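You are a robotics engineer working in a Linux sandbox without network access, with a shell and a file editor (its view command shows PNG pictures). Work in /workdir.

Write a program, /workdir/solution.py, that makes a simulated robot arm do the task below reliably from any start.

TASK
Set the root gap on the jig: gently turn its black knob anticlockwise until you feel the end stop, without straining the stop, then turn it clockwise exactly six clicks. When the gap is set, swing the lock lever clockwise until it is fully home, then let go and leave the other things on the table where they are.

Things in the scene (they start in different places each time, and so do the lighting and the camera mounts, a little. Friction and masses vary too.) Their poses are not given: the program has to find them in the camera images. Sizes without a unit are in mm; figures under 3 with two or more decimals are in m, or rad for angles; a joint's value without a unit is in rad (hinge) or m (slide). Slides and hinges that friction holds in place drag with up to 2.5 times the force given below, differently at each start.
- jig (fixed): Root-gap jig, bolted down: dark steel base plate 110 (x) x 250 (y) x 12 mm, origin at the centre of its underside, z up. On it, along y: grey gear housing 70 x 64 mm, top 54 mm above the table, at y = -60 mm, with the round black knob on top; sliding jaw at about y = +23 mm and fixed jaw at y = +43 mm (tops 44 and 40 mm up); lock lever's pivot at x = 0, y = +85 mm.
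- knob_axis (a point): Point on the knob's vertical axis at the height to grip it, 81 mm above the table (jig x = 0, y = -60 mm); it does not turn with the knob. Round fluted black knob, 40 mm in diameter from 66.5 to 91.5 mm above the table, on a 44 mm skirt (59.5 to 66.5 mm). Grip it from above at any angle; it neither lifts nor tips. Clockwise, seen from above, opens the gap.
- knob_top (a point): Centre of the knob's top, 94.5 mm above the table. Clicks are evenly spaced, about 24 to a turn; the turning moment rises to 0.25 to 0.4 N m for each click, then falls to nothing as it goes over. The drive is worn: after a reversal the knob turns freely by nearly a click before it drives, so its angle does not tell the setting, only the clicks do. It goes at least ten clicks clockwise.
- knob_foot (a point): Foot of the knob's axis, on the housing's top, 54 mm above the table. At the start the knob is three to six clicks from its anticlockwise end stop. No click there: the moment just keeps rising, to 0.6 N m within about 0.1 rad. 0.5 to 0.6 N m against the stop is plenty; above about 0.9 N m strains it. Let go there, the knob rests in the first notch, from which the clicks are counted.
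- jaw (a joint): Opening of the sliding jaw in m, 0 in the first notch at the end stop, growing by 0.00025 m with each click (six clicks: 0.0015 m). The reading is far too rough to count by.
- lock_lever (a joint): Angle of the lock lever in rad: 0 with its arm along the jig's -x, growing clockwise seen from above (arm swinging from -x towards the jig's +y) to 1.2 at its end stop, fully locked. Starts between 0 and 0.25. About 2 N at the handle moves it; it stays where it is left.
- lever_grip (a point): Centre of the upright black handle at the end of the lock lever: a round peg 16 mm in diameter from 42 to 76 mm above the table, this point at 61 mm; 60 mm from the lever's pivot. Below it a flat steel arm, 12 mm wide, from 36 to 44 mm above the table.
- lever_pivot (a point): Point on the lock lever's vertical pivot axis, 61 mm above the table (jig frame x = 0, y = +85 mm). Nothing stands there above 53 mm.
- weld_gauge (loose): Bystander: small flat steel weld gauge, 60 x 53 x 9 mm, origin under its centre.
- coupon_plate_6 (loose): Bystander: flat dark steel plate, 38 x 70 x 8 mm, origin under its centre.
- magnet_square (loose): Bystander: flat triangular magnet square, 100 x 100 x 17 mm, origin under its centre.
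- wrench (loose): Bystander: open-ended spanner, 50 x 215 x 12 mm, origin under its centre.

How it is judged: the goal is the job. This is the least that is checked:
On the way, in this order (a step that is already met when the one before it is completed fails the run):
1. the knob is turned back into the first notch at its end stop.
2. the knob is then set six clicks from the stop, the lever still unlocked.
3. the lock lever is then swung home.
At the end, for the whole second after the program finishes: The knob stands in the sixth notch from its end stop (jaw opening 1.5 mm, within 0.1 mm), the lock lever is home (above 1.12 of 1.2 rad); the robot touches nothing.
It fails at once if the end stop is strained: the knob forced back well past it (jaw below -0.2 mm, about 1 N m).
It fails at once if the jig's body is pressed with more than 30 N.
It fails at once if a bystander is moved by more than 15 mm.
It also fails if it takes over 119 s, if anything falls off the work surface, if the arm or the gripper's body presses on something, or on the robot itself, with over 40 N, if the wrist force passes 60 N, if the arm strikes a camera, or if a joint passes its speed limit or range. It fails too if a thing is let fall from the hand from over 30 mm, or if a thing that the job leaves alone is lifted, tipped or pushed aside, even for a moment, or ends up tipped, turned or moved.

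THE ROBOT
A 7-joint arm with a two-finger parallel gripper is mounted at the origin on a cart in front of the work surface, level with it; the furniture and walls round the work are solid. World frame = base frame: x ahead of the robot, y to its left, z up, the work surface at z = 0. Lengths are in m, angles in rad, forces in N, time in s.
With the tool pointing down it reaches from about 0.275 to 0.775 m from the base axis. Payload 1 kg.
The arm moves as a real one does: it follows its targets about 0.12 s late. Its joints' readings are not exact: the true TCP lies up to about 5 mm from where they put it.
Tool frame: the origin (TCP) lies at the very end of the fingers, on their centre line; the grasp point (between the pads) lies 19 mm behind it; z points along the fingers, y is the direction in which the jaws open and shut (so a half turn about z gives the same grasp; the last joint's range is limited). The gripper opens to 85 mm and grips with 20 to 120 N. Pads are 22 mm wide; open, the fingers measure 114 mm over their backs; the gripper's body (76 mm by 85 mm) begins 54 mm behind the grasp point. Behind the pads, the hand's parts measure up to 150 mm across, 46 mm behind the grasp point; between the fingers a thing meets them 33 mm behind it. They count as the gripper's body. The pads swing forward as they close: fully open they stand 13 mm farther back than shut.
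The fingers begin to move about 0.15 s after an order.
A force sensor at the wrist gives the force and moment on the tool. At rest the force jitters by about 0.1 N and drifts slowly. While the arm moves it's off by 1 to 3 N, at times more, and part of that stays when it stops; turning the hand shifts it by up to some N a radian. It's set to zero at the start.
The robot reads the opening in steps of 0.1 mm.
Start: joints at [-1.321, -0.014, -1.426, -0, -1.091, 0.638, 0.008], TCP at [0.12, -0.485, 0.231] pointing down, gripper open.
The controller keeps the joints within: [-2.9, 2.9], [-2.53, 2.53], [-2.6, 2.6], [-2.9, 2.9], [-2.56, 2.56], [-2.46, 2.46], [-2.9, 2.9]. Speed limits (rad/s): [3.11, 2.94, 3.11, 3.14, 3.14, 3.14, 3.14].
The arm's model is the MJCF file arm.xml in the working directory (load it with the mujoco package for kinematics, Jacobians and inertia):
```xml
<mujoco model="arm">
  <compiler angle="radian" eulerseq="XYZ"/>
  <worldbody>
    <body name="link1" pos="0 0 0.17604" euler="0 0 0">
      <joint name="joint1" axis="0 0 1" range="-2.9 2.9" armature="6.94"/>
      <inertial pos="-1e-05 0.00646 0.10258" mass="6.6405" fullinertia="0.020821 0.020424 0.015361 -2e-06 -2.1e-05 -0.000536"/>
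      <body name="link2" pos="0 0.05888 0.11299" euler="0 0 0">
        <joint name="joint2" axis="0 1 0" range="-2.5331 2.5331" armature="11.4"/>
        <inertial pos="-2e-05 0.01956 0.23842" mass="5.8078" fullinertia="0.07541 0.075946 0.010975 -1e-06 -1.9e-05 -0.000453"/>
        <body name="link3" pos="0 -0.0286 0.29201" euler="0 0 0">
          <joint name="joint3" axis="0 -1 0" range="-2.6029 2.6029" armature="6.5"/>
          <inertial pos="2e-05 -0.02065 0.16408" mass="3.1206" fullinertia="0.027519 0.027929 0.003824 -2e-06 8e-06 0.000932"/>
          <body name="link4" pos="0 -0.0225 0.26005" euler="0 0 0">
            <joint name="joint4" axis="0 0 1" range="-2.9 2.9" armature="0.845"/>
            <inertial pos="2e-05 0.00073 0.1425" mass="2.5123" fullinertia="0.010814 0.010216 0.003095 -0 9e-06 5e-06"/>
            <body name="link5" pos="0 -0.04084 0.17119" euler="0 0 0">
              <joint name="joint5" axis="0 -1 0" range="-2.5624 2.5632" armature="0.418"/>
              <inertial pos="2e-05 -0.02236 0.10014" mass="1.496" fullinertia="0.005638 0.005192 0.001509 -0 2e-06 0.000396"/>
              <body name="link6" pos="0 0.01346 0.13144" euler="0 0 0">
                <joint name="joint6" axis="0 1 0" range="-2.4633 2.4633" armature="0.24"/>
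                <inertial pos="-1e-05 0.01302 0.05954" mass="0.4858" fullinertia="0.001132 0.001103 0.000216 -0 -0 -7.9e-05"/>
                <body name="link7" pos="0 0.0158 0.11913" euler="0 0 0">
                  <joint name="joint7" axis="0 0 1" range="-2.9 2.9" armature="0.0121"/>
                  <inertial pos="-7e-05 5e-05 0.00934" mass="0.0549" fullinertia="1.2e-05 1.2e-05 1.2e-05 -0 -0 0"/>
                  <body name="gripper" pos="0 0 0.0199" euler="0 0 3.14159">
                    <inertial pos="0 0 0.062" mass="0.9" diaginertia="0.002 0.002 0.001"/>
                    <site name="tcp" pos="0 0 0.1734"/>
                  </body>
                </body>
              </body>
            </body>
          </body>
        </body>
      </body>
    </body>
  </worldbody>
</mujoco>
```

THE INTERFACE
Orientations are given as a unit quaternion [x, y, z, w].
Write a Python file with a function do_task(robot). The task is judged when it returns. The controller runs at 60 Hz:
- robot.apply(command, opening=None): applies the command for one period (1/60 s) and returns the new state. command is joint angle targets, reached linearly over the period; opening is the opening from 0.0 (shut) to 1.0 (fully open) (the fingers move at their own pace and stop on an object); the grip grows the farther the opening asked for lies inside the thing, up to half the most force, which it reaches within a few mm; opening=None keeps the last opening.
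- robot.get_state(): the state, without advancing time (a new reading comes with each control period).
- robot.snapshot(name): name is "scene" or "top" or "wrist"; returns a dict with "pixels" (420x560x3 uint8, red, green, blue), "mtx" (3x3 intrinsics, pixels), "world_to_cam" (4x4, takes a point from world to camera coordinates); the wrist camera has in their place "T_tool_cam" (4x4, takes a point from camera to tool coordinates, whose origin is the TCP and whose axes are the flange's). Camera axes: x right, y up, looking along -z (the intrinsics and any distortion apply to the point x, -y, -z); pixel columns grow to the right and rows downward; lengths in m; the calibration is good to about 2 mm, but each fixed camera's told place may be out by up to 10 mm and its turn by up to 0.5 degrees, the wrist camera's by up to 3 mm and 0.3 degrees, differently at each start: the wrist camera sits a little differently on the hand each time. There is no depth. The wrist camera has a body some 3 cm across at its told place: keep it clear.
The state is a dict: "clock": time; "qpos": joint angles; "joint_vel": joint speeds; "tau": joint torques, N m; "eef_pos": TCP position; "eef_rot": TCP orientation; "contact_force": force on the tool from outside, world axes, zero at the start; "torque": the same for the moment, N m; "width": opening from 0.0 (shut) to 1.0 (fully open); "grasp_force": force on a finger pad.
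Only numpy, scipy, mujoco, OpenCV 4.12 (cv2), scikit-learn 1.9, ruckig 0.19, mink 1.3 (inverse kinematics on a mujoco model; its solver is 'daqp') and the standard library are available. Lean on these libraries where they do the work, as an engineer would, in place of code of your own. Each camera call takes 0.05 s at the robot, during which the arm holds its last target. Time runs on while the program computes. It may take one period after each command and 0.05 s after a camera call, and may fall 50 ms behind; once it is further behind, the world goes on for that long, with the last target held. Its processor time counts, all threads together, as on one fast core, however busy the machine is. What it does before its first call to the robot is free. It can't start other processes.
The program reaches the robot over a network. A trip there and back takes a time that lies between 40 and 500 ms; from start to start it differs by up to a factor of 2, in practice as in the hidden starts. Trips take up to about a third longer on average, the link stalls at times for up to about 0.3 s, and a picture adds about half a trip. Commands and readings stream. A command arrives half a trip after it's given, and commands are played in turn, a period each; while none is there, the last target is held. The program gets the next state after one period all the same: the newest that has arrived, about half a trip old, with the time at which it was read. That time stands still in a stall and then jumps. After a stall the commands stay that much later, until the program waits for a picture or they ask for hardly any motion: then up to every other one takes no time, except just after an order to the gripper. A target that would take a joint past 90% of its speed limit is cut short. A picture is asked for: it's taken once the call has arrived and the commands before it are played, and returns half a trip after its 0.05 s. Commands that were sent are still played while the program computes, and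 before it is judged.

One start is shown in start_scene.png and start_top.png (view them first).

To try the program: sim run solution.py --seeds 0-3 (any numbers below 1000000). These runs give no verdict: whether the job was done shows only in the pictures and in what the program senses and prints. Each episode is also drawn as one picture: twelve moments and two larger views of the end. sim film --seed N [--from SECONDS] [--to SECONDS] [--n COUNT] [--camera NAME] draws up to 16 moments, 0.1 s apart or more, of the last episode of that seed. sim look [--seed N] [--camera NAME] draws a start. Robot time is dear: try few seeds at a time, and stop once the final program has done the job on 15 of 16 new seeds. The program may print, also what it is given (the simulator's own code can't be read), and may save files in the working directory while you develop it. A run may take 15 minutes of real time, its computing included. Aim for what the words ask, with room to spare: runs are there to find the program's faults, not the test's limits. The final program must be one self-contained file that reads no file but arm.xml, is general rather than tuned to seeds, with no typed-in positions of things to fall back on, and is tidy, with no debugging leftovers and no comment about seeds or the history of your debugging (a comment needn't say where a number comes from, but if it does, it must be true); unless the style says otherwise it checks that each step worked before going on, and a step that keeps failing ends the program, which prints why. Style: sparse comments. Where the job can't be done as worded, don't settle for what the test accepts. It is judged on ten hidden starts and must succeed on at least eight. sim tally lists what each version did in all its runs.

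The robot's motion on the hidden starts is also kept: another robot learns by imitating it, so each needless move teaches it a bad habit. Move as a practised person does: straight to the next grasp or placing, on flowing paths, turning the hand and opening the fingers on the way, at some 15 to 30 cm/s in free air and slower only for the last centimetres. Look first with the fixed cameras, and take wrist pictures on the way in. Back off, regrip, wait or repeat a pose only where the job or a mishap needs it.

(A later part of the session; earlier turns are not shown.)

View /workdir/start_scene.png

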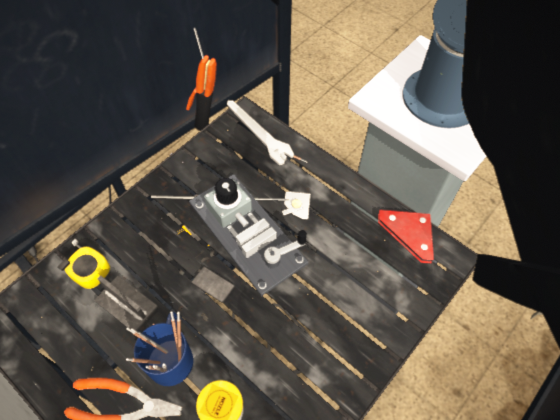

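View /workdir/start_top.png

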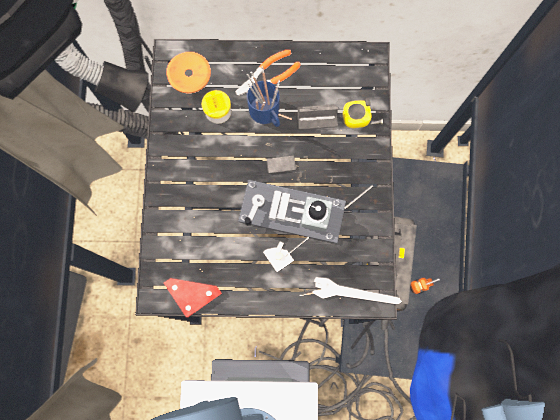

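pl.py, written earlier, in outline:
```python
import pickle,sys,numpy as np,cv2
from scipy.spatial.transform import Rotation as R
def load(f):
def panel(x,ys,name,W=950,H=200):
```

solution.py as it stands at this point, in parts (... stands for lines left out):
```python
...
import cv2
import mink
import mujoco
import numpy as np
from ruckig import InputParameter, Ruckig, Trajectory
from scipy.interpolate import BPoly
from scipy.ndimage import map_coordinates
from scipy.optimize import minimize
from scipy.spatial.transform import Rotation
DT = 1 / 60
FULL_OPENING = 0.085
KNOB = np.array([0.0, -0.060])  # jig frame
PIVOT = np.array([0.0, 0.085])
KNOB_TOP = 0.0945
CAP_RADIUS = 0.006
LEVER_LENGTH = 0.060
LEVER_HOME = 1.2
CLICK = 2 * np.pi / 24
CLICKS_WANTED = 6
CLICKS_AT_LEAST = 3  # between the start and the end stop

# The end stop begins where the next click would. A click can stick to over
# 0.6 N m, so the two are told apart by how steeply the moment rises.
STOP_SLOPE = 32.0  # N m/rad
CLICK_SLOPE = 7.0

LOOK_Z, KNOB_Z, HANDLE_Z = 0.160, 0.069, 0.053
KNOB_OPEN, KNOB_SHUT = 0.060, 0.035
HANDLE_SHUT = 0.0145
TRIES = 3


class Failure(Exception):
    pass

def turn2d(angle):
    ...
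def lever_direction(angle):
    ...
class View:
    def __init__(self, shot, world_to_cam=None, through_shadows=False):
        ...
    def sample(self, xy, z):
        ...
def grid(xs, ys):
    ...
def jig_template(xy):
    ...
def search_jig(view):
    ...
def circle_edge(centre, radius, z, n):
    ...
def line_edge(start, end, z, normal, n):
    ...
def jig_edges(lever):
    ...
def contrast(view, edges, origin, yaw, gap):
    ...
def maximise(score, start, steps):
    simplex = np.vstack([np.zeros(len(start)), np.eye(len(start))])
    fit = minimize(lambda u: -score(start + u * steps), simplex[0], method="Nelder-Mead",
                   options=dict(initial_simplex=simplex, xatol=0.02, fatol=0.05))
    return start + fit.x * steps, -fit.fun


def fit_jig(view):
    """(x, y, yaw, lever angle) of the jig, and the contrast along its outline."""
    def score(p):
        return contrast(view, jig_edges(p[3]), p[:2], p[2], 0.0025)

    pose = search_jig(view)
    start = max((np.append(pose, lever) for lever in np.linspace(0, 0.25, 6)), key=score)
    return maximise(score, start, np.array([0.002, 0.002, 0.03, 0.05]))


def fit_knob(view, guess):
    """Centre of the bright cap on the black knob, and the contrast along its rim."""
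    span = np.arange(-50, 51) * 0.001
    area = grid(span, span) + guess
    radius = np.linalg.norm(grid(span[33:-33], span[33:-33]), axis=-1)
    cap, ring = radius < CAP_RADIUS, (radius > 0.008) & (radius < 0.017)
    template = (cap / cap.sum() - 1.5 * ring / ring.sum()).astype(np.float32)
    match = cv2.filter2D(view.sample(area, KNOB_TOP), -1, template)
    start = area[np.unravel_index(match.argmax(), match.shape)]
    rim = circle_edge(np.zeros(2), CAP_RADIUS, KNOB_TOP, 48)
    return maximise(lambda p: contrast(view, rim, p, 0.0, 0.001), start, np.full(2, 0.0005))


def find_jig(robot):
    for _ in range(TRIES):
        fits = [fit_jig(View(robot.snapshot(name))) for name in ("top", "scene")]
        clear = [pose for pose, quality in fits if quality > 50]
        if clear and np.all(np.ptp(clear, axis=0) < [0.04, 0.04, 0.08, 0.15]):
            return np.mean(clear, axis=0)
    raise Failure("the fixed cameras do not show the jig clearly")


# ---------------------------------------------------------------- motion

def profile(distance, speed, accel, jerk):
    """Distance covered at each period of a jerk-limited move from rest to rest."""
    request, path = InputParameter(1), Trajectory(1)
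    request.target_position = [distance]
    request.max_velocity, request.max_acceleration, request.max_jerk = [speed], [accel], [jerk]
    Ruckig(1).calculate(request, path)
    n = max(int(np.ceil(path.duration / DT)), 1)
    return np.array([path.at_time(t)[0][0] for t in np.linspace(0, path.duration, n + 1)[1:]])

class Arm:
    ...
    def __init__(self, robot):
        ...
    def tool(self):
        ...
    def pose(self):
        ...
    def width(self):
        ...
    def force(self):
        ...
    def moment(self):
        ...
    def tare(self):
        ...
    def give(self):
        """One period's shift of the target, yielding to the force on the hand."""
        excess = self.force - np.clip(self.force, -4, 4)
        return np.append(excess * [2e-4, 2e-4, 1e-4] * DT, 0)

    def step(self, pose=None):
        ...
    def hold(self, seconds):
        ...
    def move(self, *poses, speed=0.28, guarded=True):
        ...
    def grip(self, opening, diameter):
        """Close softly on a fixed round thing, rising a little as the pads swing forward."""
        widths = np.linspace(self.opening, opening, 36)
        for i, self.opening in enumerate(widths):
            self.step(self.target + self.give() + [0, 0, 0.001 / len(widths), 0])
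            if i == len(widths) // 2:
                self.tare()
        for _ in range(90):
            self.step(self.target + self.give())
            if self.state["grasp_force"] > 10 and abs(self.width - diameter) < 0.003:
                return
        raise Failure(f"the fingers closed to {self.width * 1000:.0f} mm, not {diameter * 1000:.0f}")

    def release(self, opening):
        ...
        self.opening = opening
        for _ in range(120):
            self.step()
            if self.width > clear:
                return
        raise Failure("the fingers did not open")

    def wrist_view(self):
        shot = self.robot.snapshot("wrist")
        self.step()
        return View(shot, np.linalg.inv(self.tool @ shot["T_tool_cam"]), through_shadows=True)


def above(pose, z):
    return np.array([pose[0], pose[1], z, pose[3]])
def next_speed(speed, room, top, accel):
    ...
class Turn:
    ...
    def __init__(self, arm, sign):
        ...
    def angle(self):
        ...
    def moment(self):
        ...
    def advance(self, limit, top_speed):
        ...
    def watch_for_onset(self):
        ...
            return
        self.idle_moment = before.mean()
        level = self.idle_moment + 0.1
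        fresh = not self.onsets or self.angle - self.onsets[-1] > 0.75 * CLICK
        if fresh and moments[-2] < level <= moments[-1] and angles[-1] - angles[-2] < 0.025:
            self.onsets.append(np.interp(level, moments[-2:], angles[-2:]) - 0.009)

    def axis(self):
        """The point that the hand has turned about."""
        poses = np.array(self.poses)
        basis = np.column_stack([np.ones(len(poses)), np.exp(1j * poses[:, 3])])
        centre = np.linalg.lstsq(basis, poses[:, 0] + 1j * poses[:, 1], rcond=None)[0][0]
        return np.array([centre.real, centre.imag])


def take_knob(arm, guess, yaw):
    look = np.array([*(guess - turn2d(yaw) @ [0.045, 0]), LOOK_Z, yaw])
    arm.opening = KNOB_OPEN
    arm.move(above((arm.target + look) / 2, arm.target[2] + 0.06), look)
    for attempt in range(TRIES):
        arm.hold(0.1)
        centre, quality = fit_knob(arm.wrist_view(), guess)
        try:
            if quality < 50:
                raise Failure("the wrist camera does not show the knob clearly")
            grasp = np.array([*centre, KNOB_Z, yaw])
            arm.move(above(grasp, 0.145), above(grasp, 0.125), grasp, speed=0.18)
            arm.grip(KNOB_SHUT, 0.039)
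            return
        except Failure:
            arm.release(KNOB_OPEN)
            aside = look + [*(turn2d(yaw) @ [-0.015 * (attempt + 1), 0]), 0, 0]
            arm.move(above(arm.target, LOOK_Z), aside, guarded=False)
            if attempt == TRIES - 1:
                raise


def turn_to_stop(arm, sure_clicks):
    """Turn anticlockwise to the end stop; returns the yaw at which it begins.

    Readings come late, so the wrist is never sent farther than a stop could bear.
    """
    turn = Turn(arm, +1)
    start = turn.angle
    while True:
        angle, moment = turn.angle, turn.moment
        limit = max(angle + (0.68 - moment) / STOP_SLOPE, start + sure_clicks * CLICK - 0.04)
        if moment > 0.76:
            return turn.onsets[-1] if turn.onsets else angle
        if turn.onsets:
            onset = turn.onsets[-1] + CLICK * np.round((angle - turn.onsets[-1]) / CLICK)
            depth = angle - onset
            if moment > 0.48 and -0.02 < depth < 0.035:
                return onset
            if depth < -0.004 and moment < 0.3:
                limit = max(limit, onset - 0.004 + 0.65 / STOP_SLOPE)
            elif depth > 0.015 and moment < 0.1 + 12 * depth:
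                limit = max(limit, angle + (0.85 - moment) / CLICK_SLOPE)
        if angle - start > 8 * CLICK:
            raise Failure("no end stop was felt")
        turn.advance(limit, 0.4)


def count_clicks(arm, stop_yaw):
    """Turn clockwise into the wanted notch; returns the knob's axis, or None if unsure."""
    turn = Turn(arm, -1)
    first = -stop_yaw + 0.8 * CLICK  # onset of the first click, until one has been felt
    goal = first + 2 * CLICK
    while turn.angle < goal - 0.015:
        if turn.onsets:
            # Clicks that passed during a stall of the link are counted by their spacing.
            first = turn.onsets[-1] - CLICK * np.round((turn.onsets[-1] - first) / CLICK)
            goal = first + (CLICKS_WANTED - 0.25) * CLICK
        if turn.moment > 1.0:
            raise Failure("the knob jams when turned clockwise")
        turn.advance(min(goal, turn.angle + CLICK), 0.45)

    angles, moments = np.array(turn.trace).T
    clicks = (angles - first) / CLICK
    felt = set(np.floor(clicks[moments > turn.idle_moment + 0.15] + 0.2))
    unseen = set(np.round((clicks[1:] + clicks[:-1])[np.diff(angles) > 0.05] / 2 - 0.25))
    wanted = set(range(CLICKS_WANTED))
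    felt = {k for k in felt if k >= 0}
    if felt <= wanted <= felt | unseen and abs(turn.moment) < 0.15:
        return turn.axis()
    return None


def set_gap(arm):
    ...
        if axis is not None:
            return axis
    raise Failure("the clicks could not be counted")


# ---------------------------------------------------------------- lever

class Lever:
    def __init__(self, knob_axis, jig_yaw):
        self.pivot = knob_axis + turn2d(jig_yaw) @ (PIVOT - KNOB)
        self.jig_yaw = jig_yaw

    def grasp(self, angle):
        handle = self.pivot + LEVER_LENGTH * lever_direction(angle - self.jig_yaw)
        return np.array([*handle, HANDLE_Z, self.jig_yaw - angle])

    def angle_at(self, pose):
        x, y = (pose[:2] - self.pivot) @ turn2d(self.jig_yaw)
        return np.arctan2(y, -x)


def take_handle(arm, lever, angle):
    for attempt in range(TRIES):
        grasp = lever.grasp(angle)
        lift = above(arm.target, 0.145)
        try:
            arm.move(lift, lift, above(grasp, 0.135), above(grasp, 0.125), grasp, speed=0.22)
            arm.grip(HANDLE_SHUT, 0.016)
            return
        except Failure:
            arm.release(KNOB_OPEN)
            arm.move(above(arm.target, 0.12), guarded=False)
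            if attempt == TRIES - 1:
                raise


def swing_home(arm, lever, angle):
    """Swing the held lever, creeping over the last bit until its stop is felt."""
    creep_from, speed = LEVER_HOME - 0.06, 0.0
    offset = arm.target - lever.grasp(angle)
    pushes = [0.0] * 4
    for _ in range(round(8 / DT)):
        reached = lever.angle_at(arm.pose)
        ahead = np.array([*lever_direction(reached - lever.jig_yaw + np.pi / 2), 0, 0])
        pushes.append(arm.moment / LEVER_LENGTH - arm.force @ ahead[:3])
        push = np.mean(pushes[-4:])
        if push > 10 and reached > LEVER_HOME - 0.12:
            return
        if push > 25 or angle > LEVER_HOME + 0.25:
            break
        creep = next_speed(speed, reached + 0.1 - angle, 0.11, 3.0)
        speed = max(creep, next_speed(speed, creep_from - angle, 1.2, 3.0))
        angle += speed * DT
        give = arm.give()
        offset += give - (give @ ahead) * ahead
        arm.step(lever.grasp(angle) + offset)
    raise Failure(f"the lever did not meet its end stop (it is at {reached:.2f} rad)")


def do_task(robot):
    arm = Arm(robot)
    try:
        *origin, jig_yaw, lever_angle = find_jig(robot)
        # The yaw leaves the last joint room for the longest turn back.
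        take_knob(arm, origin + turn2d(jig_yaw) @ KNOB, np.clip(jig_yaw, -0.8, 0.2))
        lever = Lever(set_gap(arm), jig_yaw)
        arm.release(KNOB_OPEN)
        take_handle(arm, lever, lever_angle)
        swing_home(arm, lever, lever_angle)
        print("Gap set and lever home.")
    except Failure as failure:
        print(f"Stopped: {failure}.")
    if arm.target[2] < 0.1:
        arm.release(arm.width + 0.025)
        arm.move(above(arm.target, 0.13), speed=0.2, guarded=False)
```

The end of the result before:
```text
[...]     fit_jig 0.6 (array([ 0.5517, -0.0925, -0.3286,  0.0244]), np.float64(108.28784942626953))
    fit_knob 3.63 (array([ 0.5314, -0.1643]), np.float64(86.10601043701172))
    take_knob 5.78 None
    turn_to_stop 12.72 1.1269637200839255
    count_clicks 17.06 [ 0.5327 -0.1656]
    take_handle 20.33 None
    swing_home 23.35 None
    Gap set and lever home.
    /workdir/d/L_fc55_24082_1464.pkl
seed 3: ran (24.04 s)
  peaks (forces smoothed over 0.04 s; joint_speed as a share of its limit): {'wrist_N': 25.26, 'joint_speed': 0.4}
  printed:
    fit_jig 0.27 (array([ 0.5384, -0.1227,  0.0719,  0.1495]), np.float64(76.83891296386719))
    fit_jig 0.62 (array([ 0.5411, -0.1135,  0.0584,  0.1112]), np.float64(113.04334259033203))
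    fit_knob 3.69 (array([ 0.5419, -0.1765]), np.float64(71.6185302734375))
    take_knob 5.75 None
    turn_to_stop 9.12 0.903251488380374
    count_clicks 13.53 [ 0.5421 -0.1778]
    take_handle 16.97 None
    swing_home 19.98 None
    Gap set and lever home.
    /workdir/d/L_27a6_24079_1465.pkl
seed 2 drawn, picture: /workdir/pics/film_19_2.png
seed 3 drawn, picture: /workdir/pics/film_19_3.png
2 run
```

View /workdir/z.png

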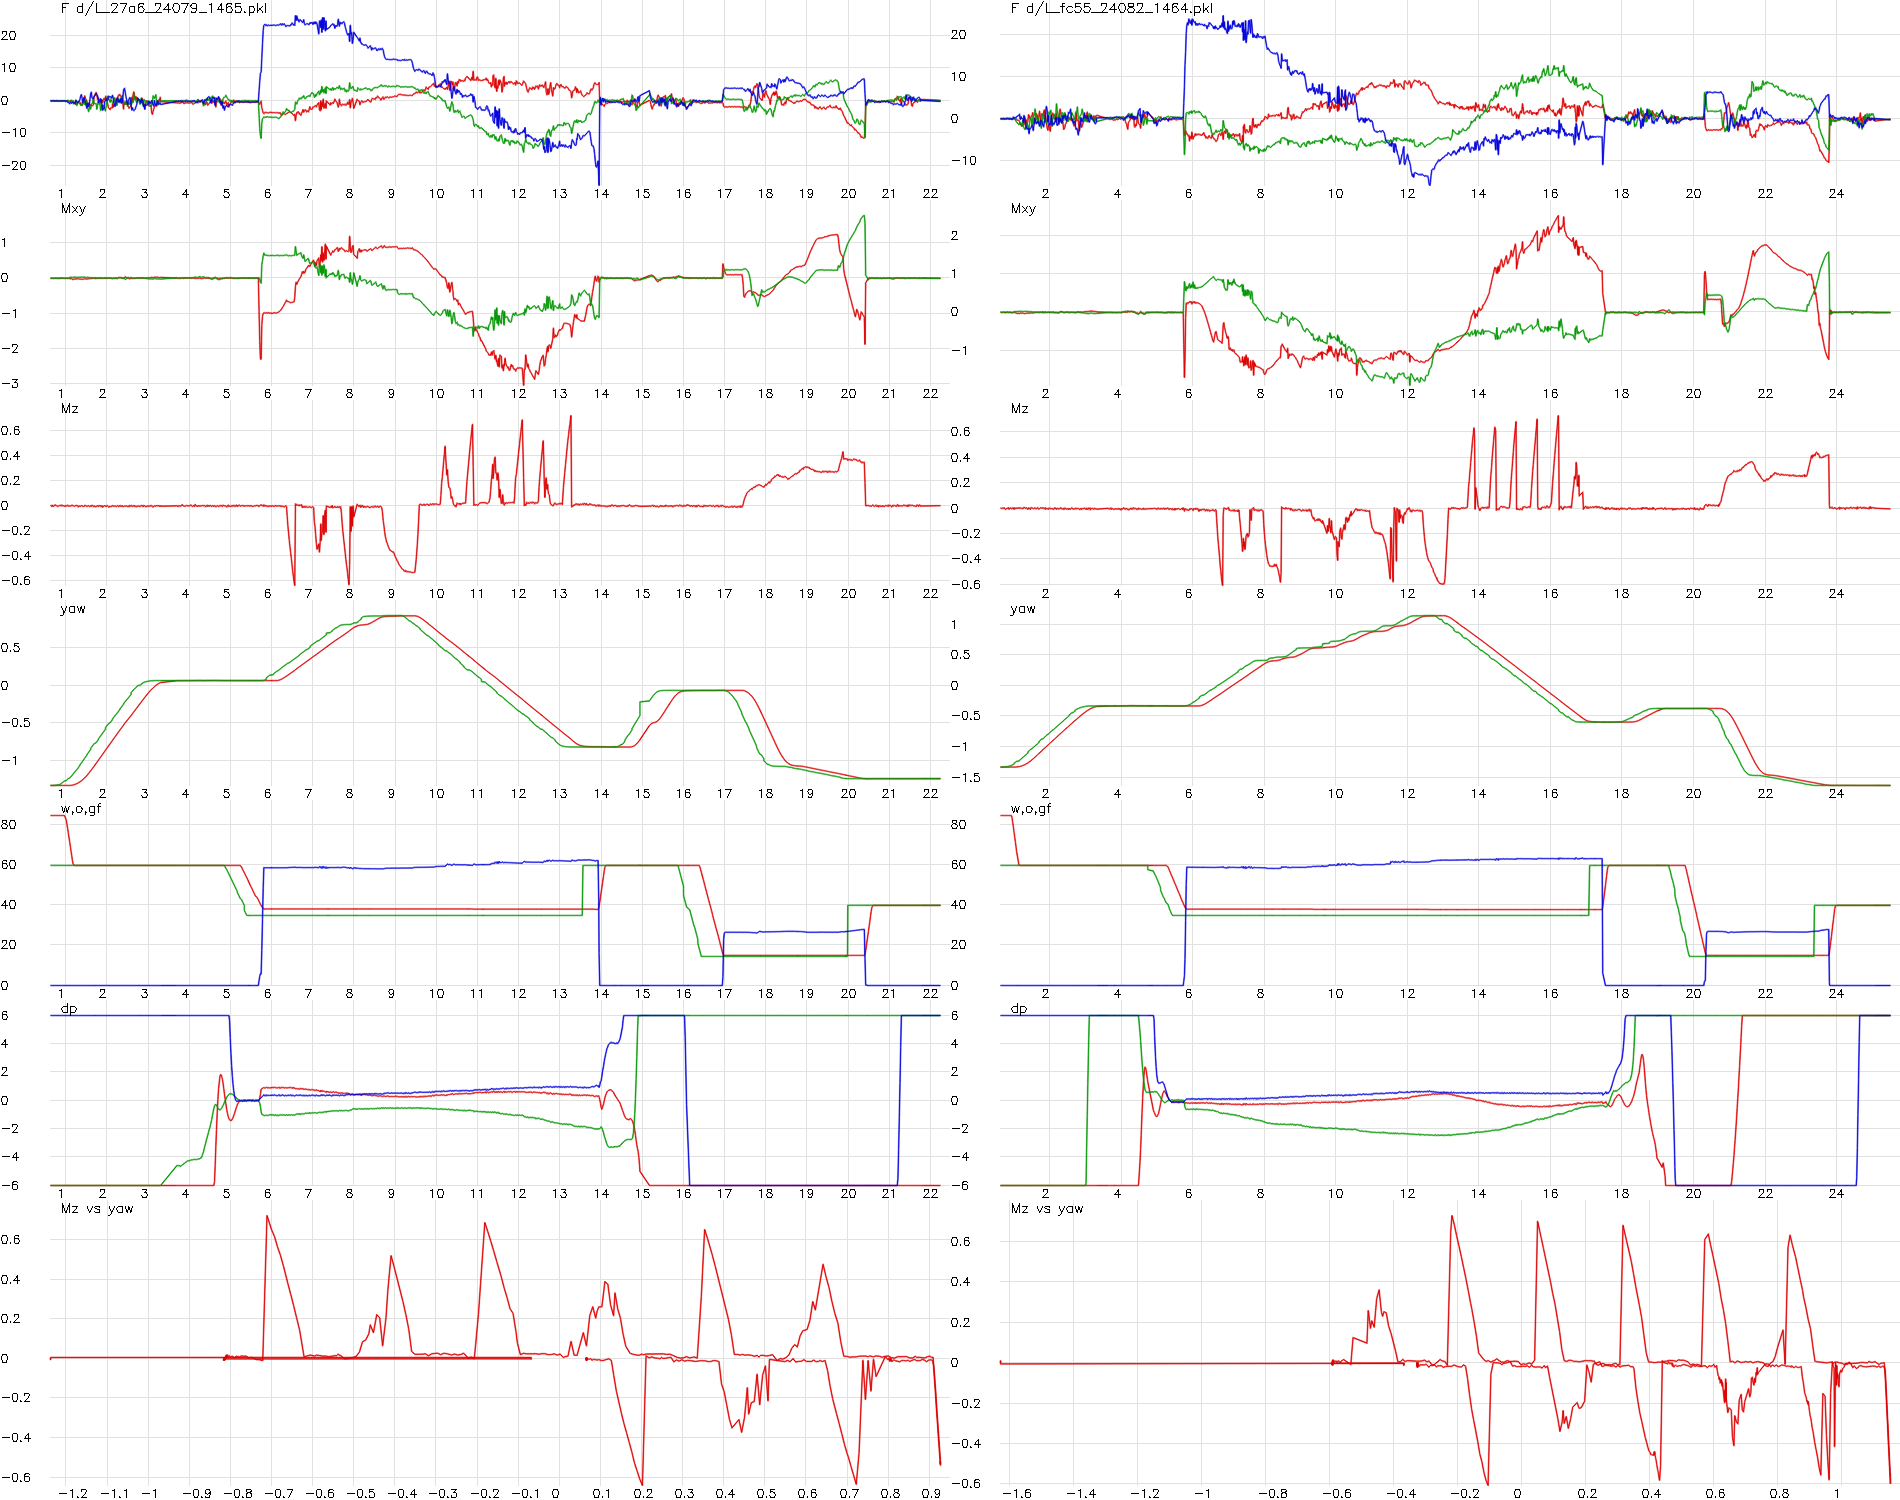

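```bash
cd /workdir; cat > chk.py <<'E'
from pl import *;import glob,sys
from solution import *
np.set_printoptions(precision=3,suppress=True,linewidth=190)
ims=[]
def wv(d,k):
    n,s,i=d['S'][k];T=np.eye(4);T[:3,:3]=d['R'][i];T[:3,3]=d['p'][i]
    return View(s,np.linalg.inv(T@s['T_tool_cam']))
for f in sorted(glob.glob('d/L_*')):
    d=load(f);t=d['t']
    v=View(d['S'][1][1]);j,_=fit_jig(v)
    v2=View(d['S'][-1][1])
    sc=lambda a:contrast(v2,jig_edges(a)[-24:],j[:2],j[2],.0025)
    A=np.arange(.6,1.5,.005);a=A[np.argmax([sc(x) for x in A])]
    w=wv(d,-2)
    sw=lambda p:contrast(w,jig_edges(p[3])[32:],p[:2],p[2],.0015)
    st=max((np.array([j[0]+dx,j[1]+dy,j[2],1.2]) for dx in np.arange(-.02,.02,.002) for dy in np.arange(-.02,.02,.002)),key=sw)
    p,q=maximise(sw,st,np.array([.001,.001,.02,.03]))
    kn=(d['gf']>40);mz=d['M'][:,2];y=d['yaw'];i1=np.argmax(np.where(kn,y,-9));i0=kn.argmax();i2=len(kn)-1-kn[::-1].argmax()
    def cnt(s,m):
        o=[]
        for a_,b in zip(s,m):
            if b>.16 and (not o or a_-o[-1]>.19): o.append(a_)
        return np.array(o)
    ca=cnt(y[i0:i1],-mz[i0:i1]);cw=cnt(-y[i1:i2],mz[i1:i2])
    lv=(d['gf']>10)&(d['w']<20)
    print(f[4:8],'T %.1f'%t[-1],'acw n',len(ca)-1,'clickmax %.2f'%(-mz[i0:i1][y[i0:i1]<y[i1]-.1]).max(),'stopM %.2f'%(-mz[kn&(y>y[i1]-.05)]).max(),'cw n',len(cw),'first %.3f'%(cw[0]+y[i1]),'end %.3f'%(-y[i2-3]-cw[-1]),'total %.3f'%(y[i1]-y[i2-3]),'Fz %.0f %.0f'%(d['F'][kn,2].max(),d['F'][kn,2].min()),'Flev %.0f'%np.linalg.norm(d['F'][lv],axis=1).max(),'lever scene %.3f wrist %.3f(%d)'%(a,p[3],q),'swing',round(j[2]-y[-1],3),'q7 %.2f'%d['q'][:,6].min())
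    ims.append(d['S'][-2][1]['pixels'][:,:,::-1])
while len(ims)%3: ims.append(ims[0]*0)
cv2.imwrite('m_w.png',np.vstack([np.hstack(ims[i:i+3]) for i in range(0,len(ims),3)]))
E
python chk.py; sim film --seed 2 --from 18.5 --to 26.5 --n 16 --camera scene
```

View /workdir/m_w.png

View /workdir/pics/film_19_2.png

```text
27a6 T 22.2 acw n 3 clickmax 0.64 stopM 0.54 cw n 6 first 0.250 end 0.174 total 1.740 Fz 26 -24 Flev 15 lever scene 1.220 wrist 1.226(50) swing 1.297 q7 -1.23
fc55 T 25.5 acw n 5 clickmax 0.61 stopM 0.59 cw n 6 first 0.250 end 0.175 total 1.743 Fz 25 -16 Flev 14 lever scene 1.205 wrist 1.224(91) swing 1.302 q7 -1.45
picture: /workdir/pics/part_0_2.png
```

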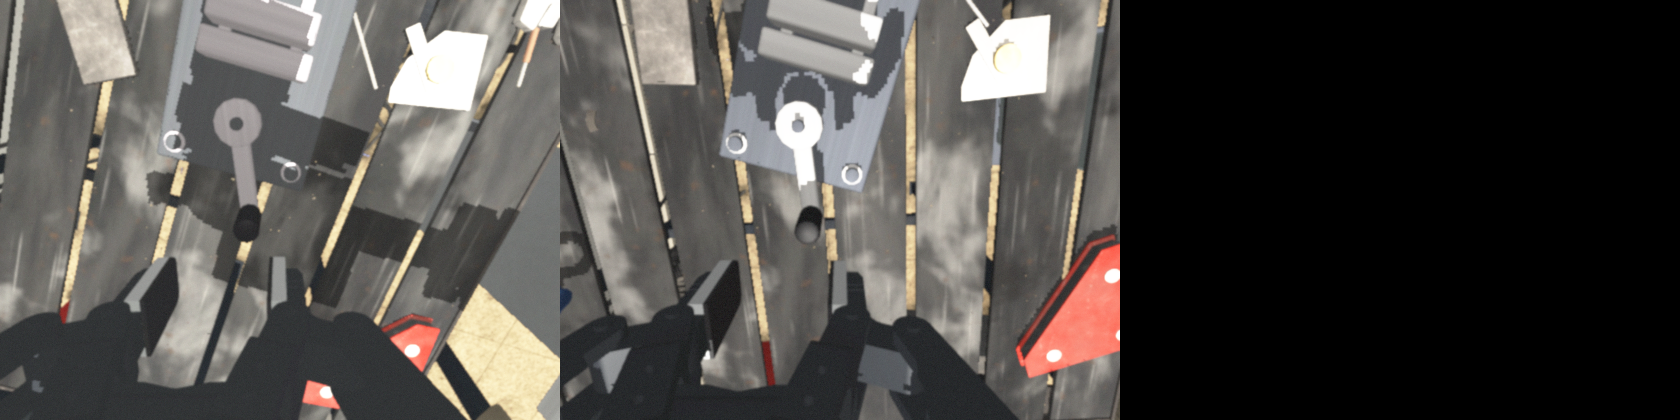

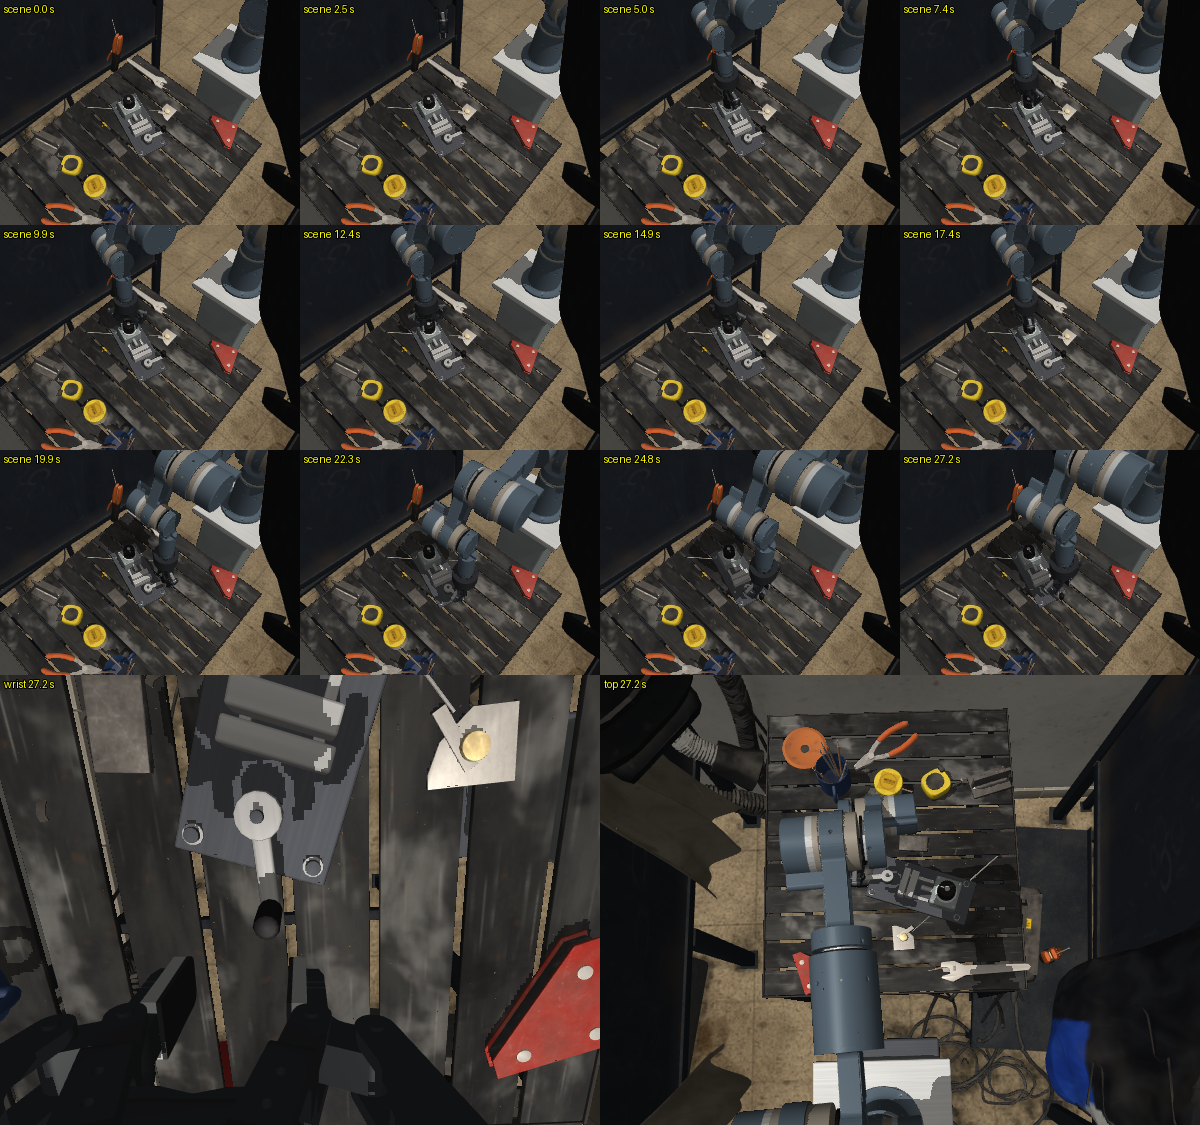

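```bash
cd /workdir; python - <<'E'
s=open('solution.py').read()
def between(a,b,new):
    global s
    i=s.index(a);j=s.index(b,i) if b else len(s);s=s[:i]+new+s[j:]
between("def fit_jig(","def fit_knob(",'''def fit_jig(view, starts):
    """(x, y, yaw, lever angle) of the jig, and the contrast along its outline."""
    def score(p):
        return contrast(view, jig_edges(p[3]), p[:2], p[2], 0.0025)

    return maximise(score, max(starts, key=score), np.array([0.002, 0.002, 0.03, 0.05]))


''')
between("def find_jig(","# ------",'''def find_jig(robot):
    for _ in range(TRIES):
        clear = []
        for name in ("top", "scene"):
            view = View(robot.snapshot(name))
            rough = search_jig(view)
            pose, quality = fit_jig(view, [np.append(rough, a) for a in np.linspace(0, 0.25, 6)])
            if quality > 50:
                clear.append(pose)
        if clear and np.all(np.ptp(clear, axis=0) < [0.05, 0.05, 0.08, 0.15]):
            return np.mean(clear, axis=0)
    raise Failure("the fixed cameras do not show the jig clearly")


''')
s=s.replace('''        excess = self.force - np.clip(self.force, -4, 4)
''','''        slack = np.array([4.0, 4.0, 7.0])
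        excess = self.force - np.clip(self.force, -slack, slack)
''')
between("    def grip(","        for _ in range(90)",'''    def grip(self, opening, diameter, rise):
        """Close softly on a fixed round thing, rising as the pads swing forward."""
        n = 36
        for i, width in enumerate(np.linspace(self.opening, opening, n)):
            self.opening = width
            self.step(self.target + [0, 0, rise / n, 0])
            if i == n // 2:
                self.tare()
''')
s=s.replace("arm.grip(KNOB_SHUT, 0.039)","arm.grip(KNOB_SHUT, diameter=0.039, rise=0.002)").replace("quality < 50","quality < 40")
s=s.replace("KNOB_OPEN, KNOB_SHUT = 0.060, 0.035\nHANDLE_SHUT = 0.0145","OPEN, KNOB_SHUT, HANDLE_SHUT = 0.060, 0.035, 0.0145").replace("KNOB_OPEN","OPEN")
between("    turn = Turn(arm, +1)","def count_clicks",'''    turn = Turn(arm, +1)
    start = turn.angle
    earliest = start + sure_clicks * CLICK - 0.04
    while turn.angle < start + 8 * CLICK:
        angle, moment = turn.angle, turn.moment
        limit = max(earliest, angle + (0.68 - moment) / STOP_SLOPE)
        if turn.onsets:
            onset = turn.next_onset(angle - 0.15)
            depth = angle - onset
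            steep = moment > 0.48 and depth < 0.035
            no_click = moment > 0.85 or (moment > 0.6 and depth > 0.125)
            if angle > earliest and (steep or no_click):
                return onset
            limit = max(limit, turn.next_onset(earliest) + 0.5 / STOP_SLOPE)
            if depth < 0 and moment < 0.3:
                limit = max(limit, onset + 0.5 / STOP_SLOPE)
            elif depth > 0.02 and moment < 0.04 + 11 * depth and (moment > 0.1 or depth > 0.06):
                limit = max(limit, angle + (0.9 - moment) / CLICK_SLOPE)
        if moment > 1.0:
            raise Failure("the knob jams when turned anticlockwise")
        turn.advance(limit, 0.4)
    raise Failure("no end stop was felt")


''')
s=s.replace('''    def axis(self):''','''    def next_onset(self, angle):
        return self.onsets[-1] + CLICK * np.ceil((angle - self.onsets[-1]) / CLICK)

    def axis(self):''')
s=s.replace("first = turn.onsets[-1] - CLICK * np.round((turn.onsets[-1] - first) / CLICK)","first = turn.next_onset(first - CLICK / 2)")
s=s.replace("    felt = {k for k in felt if k >= 0}\n","")
s=s.replace("if turn.moment > 1.0:","if turn.moment > 1.1:")
between("class Lever:",None,'''class Lever:
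    def __init__(self, knob_axis, jig_yaw, angle):
        self.pivot = knob_axis + turn2d(jig_yaw) @ (PIVOT - KNOB)
        self.jig_yaw, self.start = jig_yaw, angle

    def grasp(self, angle):
        handle = self.pivot + LEVER_LENGTH * lever_direction(angle - self.jig_yaw)
        return np.array([*handle, HANDLE_Z, self.jig_yaw - angle])

    def angle_at(self, pose):
        x, y = (pose[:2] - self.pivot) @ turn2d(self.jig_yaw)
        return np.arctan2(y, -x)

    def look_again(self, view):
        origin = self.pivot - turn2d(self.jig_yaw) @ PIVOT
        span = np.arange(-5, 6) * 0.004
        starts = [np.array([*(origin + shift), self.jig_yaw, angle])
                  for shift in grid(span, span).reshape(-1, 2) for angle in np.arange(0, 1, 0.1)]
        (*origin, self.jig_yaw, self.start), _ = fit_jig(view, starts)
        self.pivot = origin + turn2d(self.jig_yaw) @ PIVOT


def take_handle(arm, lever):
    for attempt in range(TRIES):
        grasp = lever.grasp(lever.start)
        lift = [above(arm.target, 0.145)] * 2 if attempt == 0 else []
        try:
            arm.move(*lift, above(grasp, 0.135), above(grasp, 0.125), grasp, speed=0.22)
            arm.grip(HANDLE_SHUT, diameter=0.016, rise=0.0005)
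            return
        except Failure:
            arm.release(OPEN)
            arm.move(above(arm.target, 0.14), guarded=False)
            if attempt == TRIES - 1:
                raise
            lever.look_again(arm.wrist_view())


def swing_home(arm, lever):
    """Swing the held lever, creeping over the last bit until its stop is felt."""
    angle, speed = lever.start, 0.0
    offset = arm.target - lever.grasp(angle)
    pushes = [0.0] * 4
    for _ in range(round(8 / DT)):
        reached = lever.angle_at(arm.pose)
        ahead = np.array([*lever_direction(reached - lever.jig_yaw + np.pi / 2), 0, 0])
        pushes.append(arm.moment / LEVER_LENGTH - arm.force @ ahead[:3])
        push = np.mean(pushes[-4:])
        if push > 10 and reached > LEVER_HOME - 0.1:
            return
        if push > 25 or angle > LEVER_HOME + 0.3:
            break
        creep = next_speed(speed, reached + 0.13 - angle, 0.12, 3.0)
        speed = max(creep, next_speed(speed, LEVER_HOME - 0.02 - angle, 1.2, 3.0))
        angle += speed * DT
        give = arm.give()
        offset += give - (give @ ahead) * ahead
        arm.step(lever.grasp(angle) + offset)
    raise Failure(f"the lever did not meet its end stop (it is at {reached:.2f} rad)")


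def set_and_lock(arm):
    *origin, jig_yaw, lever_angle = find_jig(arm.robot)
    try:
        # The yaw leaves the last joint room for the longest turn back.
        take_knob(arm, origin + turn2d(jig_yaw) @ KNOB, np.clip(jig_yaw, -0.8, 0.2))
        lever = Lever(set_gap(arm), jig_yaw, lever_angle)
        arm.release(OPEN)
        take_handle(arm, lever)
        swing_home(arm, lever)
    finally:
        if arm.target[2] < 0.1:
            arm.release(min(arm.width + 0.025, FULL_OPENING))
            arm.move(above(arm.target, 0.13), speed=0.2, guarded=False)


def do_task(robot):
    try:
        set_and_lock(Arm(robot))
        print("Gap set and lever home.")
    except Failure as failure:
        print(f"Stopped: {failure}.")
''')
s=s.replace('''        arm.hold(0.1)
        centre''','''        centre''').replace('''    def wrist_view(self):
''','''    def wrist_view(self):
        self.hold(0.1)
''')
open('solution.py','w').write(s)
E
mv d/L_* old; cat solution.py log.py dev.py > x.py; sim run x.py --seeds 20-23 | grep -v fit_jig;  python chk.py; python pl.py $(ls d/L_* | head -2)
```

View /workdir/z.png

```text
seed 20: ran (23.78 s)
  peaks (forces smoothed over 0.04 s; joint_speed as a share of its limit): {'wrist_N': 27.12, 'joint_speed': 0.4}
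  printed:
    fit_knob 3.66 (array([ 0.5551, -0.1425]), np.float64(79.7309341430664))
    take_knob 5.69 None
    turn_to_stop 10.27 1.0858240113702275
    count_clicks 14.67 [ 0.555  -0.1442]
    take_handle 17.81 None
    swing_home 20.07 None
    Gap set and lever home.
    /workdir/d/L_b5f1_24192_1567.pkl
seed 21: ran (30.08 s)
  peaks (forces smoothed over 0.04 s; joint_speed as a share of its limit): {'wrist_N': 25.68, 'joint_speed': 0.38}
  printed:
    fit_knob 4.37 (array([ 0.576 , -0.1185]), np.float64(84.9338607788086))
    take_knob 6.52 None
    turn_to_stop 15.07 1.161803391102245
    count_clicks 19.75 [ 0.5747 -0.1193]
    take_handle 23.15 None
    swing_home 25.69 None
    Gap set and lever home.
    /workdir/d/L_ce04_24198_1571.pkl
seed 22: ran (26.57 s, 0.05 s of it while the program computed)
  peaks (forces smoothed over 0.04 s; joint_speed as a share of its limit): {'wrist_N': 22.68, 'joint_speed': 0.41}
  printed:
    fit_knob 4.05 (array([ 0.6289, -0.1013]), np.float64(76.33423614501953))
    take_knob 6.28 None
    turn_to_stop 12.51 1.6026342966933802
    count_clicks 17.02 [ 0.6297 -0.1022]
    take_handle 20.29 None
    swing_home 22.7 None
    Gap set and lever home.
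    /workdir/d/L_52ab_24194_1569.pkl
seed 23: ran (27.49 s)
  peaks (forces smoothed over 0.04 s; joint_speed as a share of its limit): {'wrist_N': 23.37, 'joint_speed': 0.39}
  printed:
    fit_knob 3.92 (array([ 0.5684, -0.1128]), np.float64(94.86090850830078))
    take_knob 6.03 None
    turn_to_stop 13.32 1.1710180450315346
    count_clicks 17.72 [ 0.5687 -0.1144]
    take_handle 21.01 None
    swing_home 23.44 None
    Gap set and lever home.
    /workdir/d/L_3a7f_24195_1573.pkl
seed 20 drawn, picture: /workdir/pics/film_23_20.png
seed 21 drawn, picture: /workdir/pics/film_23_21.png
seed 22 drawn, picture: /workdir/pics/film_23_22.png
seed 23 drawn, picture: /workdir/pics/film_23_23.png
4 run
Traceback (most recent call last):
  File "/workdir/chk.py", line 10, in <module>
    v=View(d['S'][1][1]);j,_=fit_jig(v)
                             ~~~~~~~^^^
TypeError: fit_jig() missing 1 required positional argument: 'starts'
```

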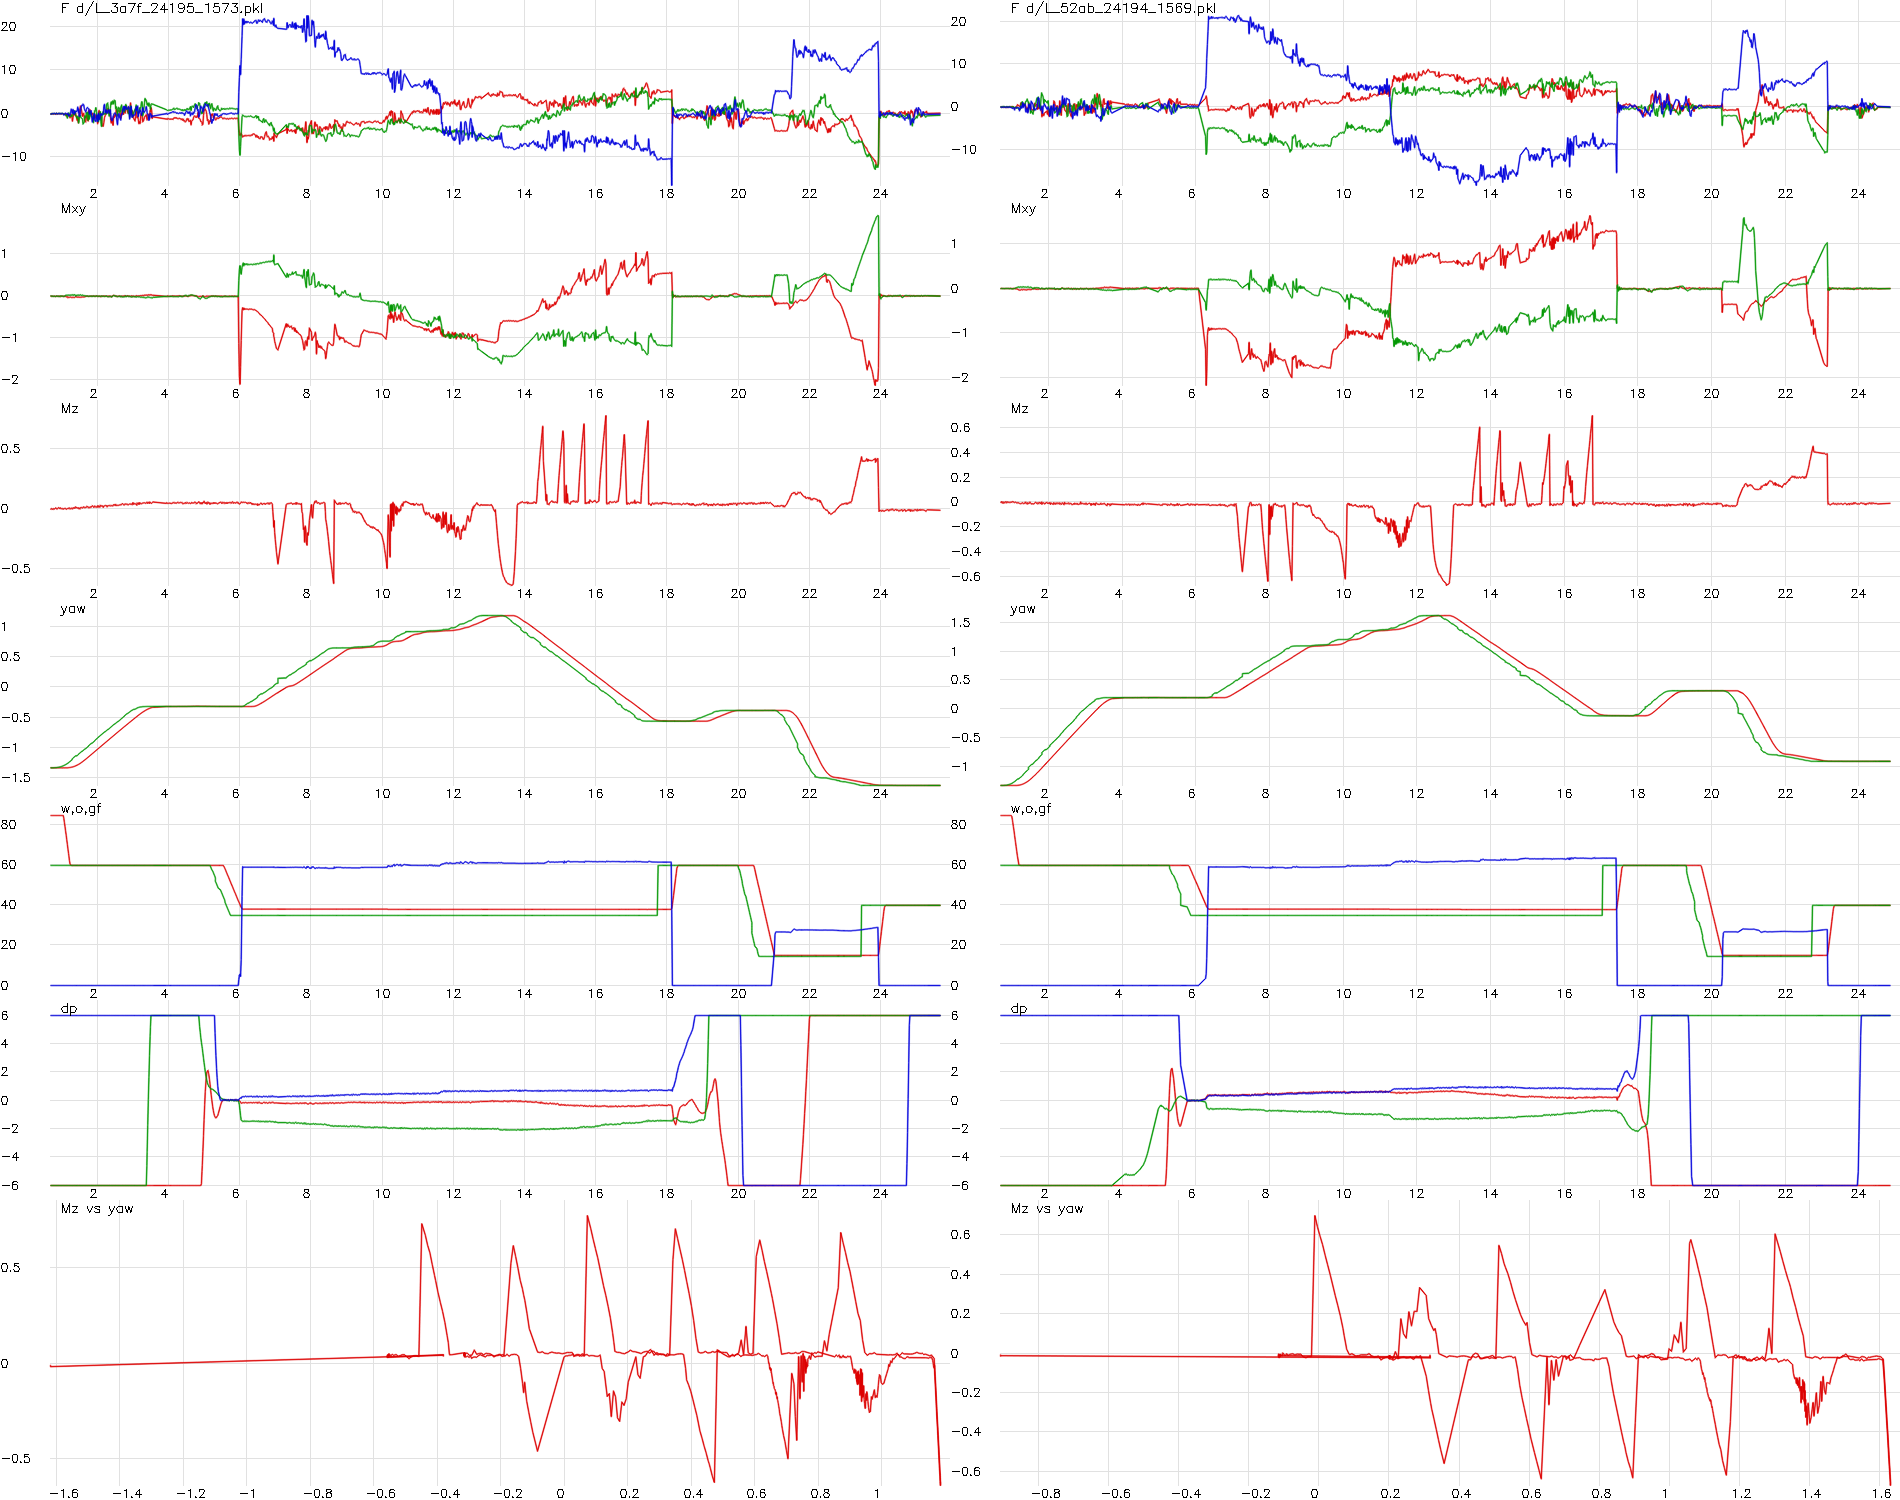

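```bash
cd /workdir; sed -i 's/j,_=fit_jig(v)/j,_=fit_jig(v,[np.append(search_jig(v),a) for a in (0,.1,.2)])/' chk.py; python chk.py; python - <<'E'
from pl import *;import glob
for f in glob.glob('d/L_*'):
    d=load(f);p=d['tg'];i2=len(p)-1-(d['gf']>40)[::-1].argmax();i0=(d['gf']>40).argmax()
    k=d['p'][i0,:2];r=np.linalg.norm(d['p'][i2:,:2]-k,axis=1);z=d['p'][i2:,2]
    print('z when 8mm away %.3f, min z 8..70mm %.3f'%(z[(r>.008).argmax()],z[(r>.008)&(r<.07)].min()), 'vmax %.2f'%(np.linalg.norm(np.diff(p[:,:3],axis=0),axis=1).max()*60))
    r=np.linalg.norm(d['p'][:i0,:2]-[.373,-.393],axis=1);print(' rod dist %.3f at z %.3f'%(r.min(),d['p'][r.argmin(),2]))
    j=((d['gf']>10)&(d['w']<20)).argmax();r=np.linalg.norm(d['p'][i2:j,:2]-d['p'][j,:2],axis=1);z=d['p'][i2:j,2]
    print(' lateral at z<.085: %.4f'%r[(z<.085)&(r<.07)].max())
E
```

```text
3a7f T 25.7 acw n 5 clickmax 0.62 stopM 0.64 cw n 6 first 0.253 end 0.178 total 1.739 Fz 23 -11 Flev 24 lever scene 1.165 wrist 1.224(105) swing 1.303 q7 -1.38
52ab T 24.8 acw n 5 clickmax 0.64 stopM 0.67 cw n 6 first 0.263 end 0.173 total 1.741 Fz 21 -18 Flev 20 lever scene 1.170 wrist 1.218(107) swing 1.289 q7 -1.78
b5f1 T 22.1 acw n 4 clickmax 0.67 stopM 0.66 cw n 6 first 0.260 end 0.179 total 1.742 Fz 27 -19 Flev 25 lever scene 1.145 wrist 1.222(108) swing 1.267 q7 -1.35
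ce04 T 28.1 acw n 5 clickmax 0.68 stopM 0.53 cw n 6 first 0.246 end 0.178 total 1.734 Fz 23 -23 Flev 22 lever scene 1.210 wrist 1.211(112) swing 1.299 q7 -1.38
z when 8mm away 0.124, min z 8..70mm 0.124 vmax 0.27
 rod dist 0.109 at z 0.247
 lateral at z<.085: 0.0018
z when 8mm away 0.124, min z 8..70mm 0.124 vmax 0.27
 rod dist 0.097 at z 0.245
 lateral at z<.085: 0.0035
z when 8mm away 0.120, min z 8..70mm 0.120 vmax 0.27
 rod dist 0.105 at z 0.248
 lateral at z<.085: 0.0019
z when 8mm away 0.125, min z 8..70mm 0.125 vmax 0.27
 rod dist 0.091 at z 0.249
 lateral at z<.085: 0.0049
```

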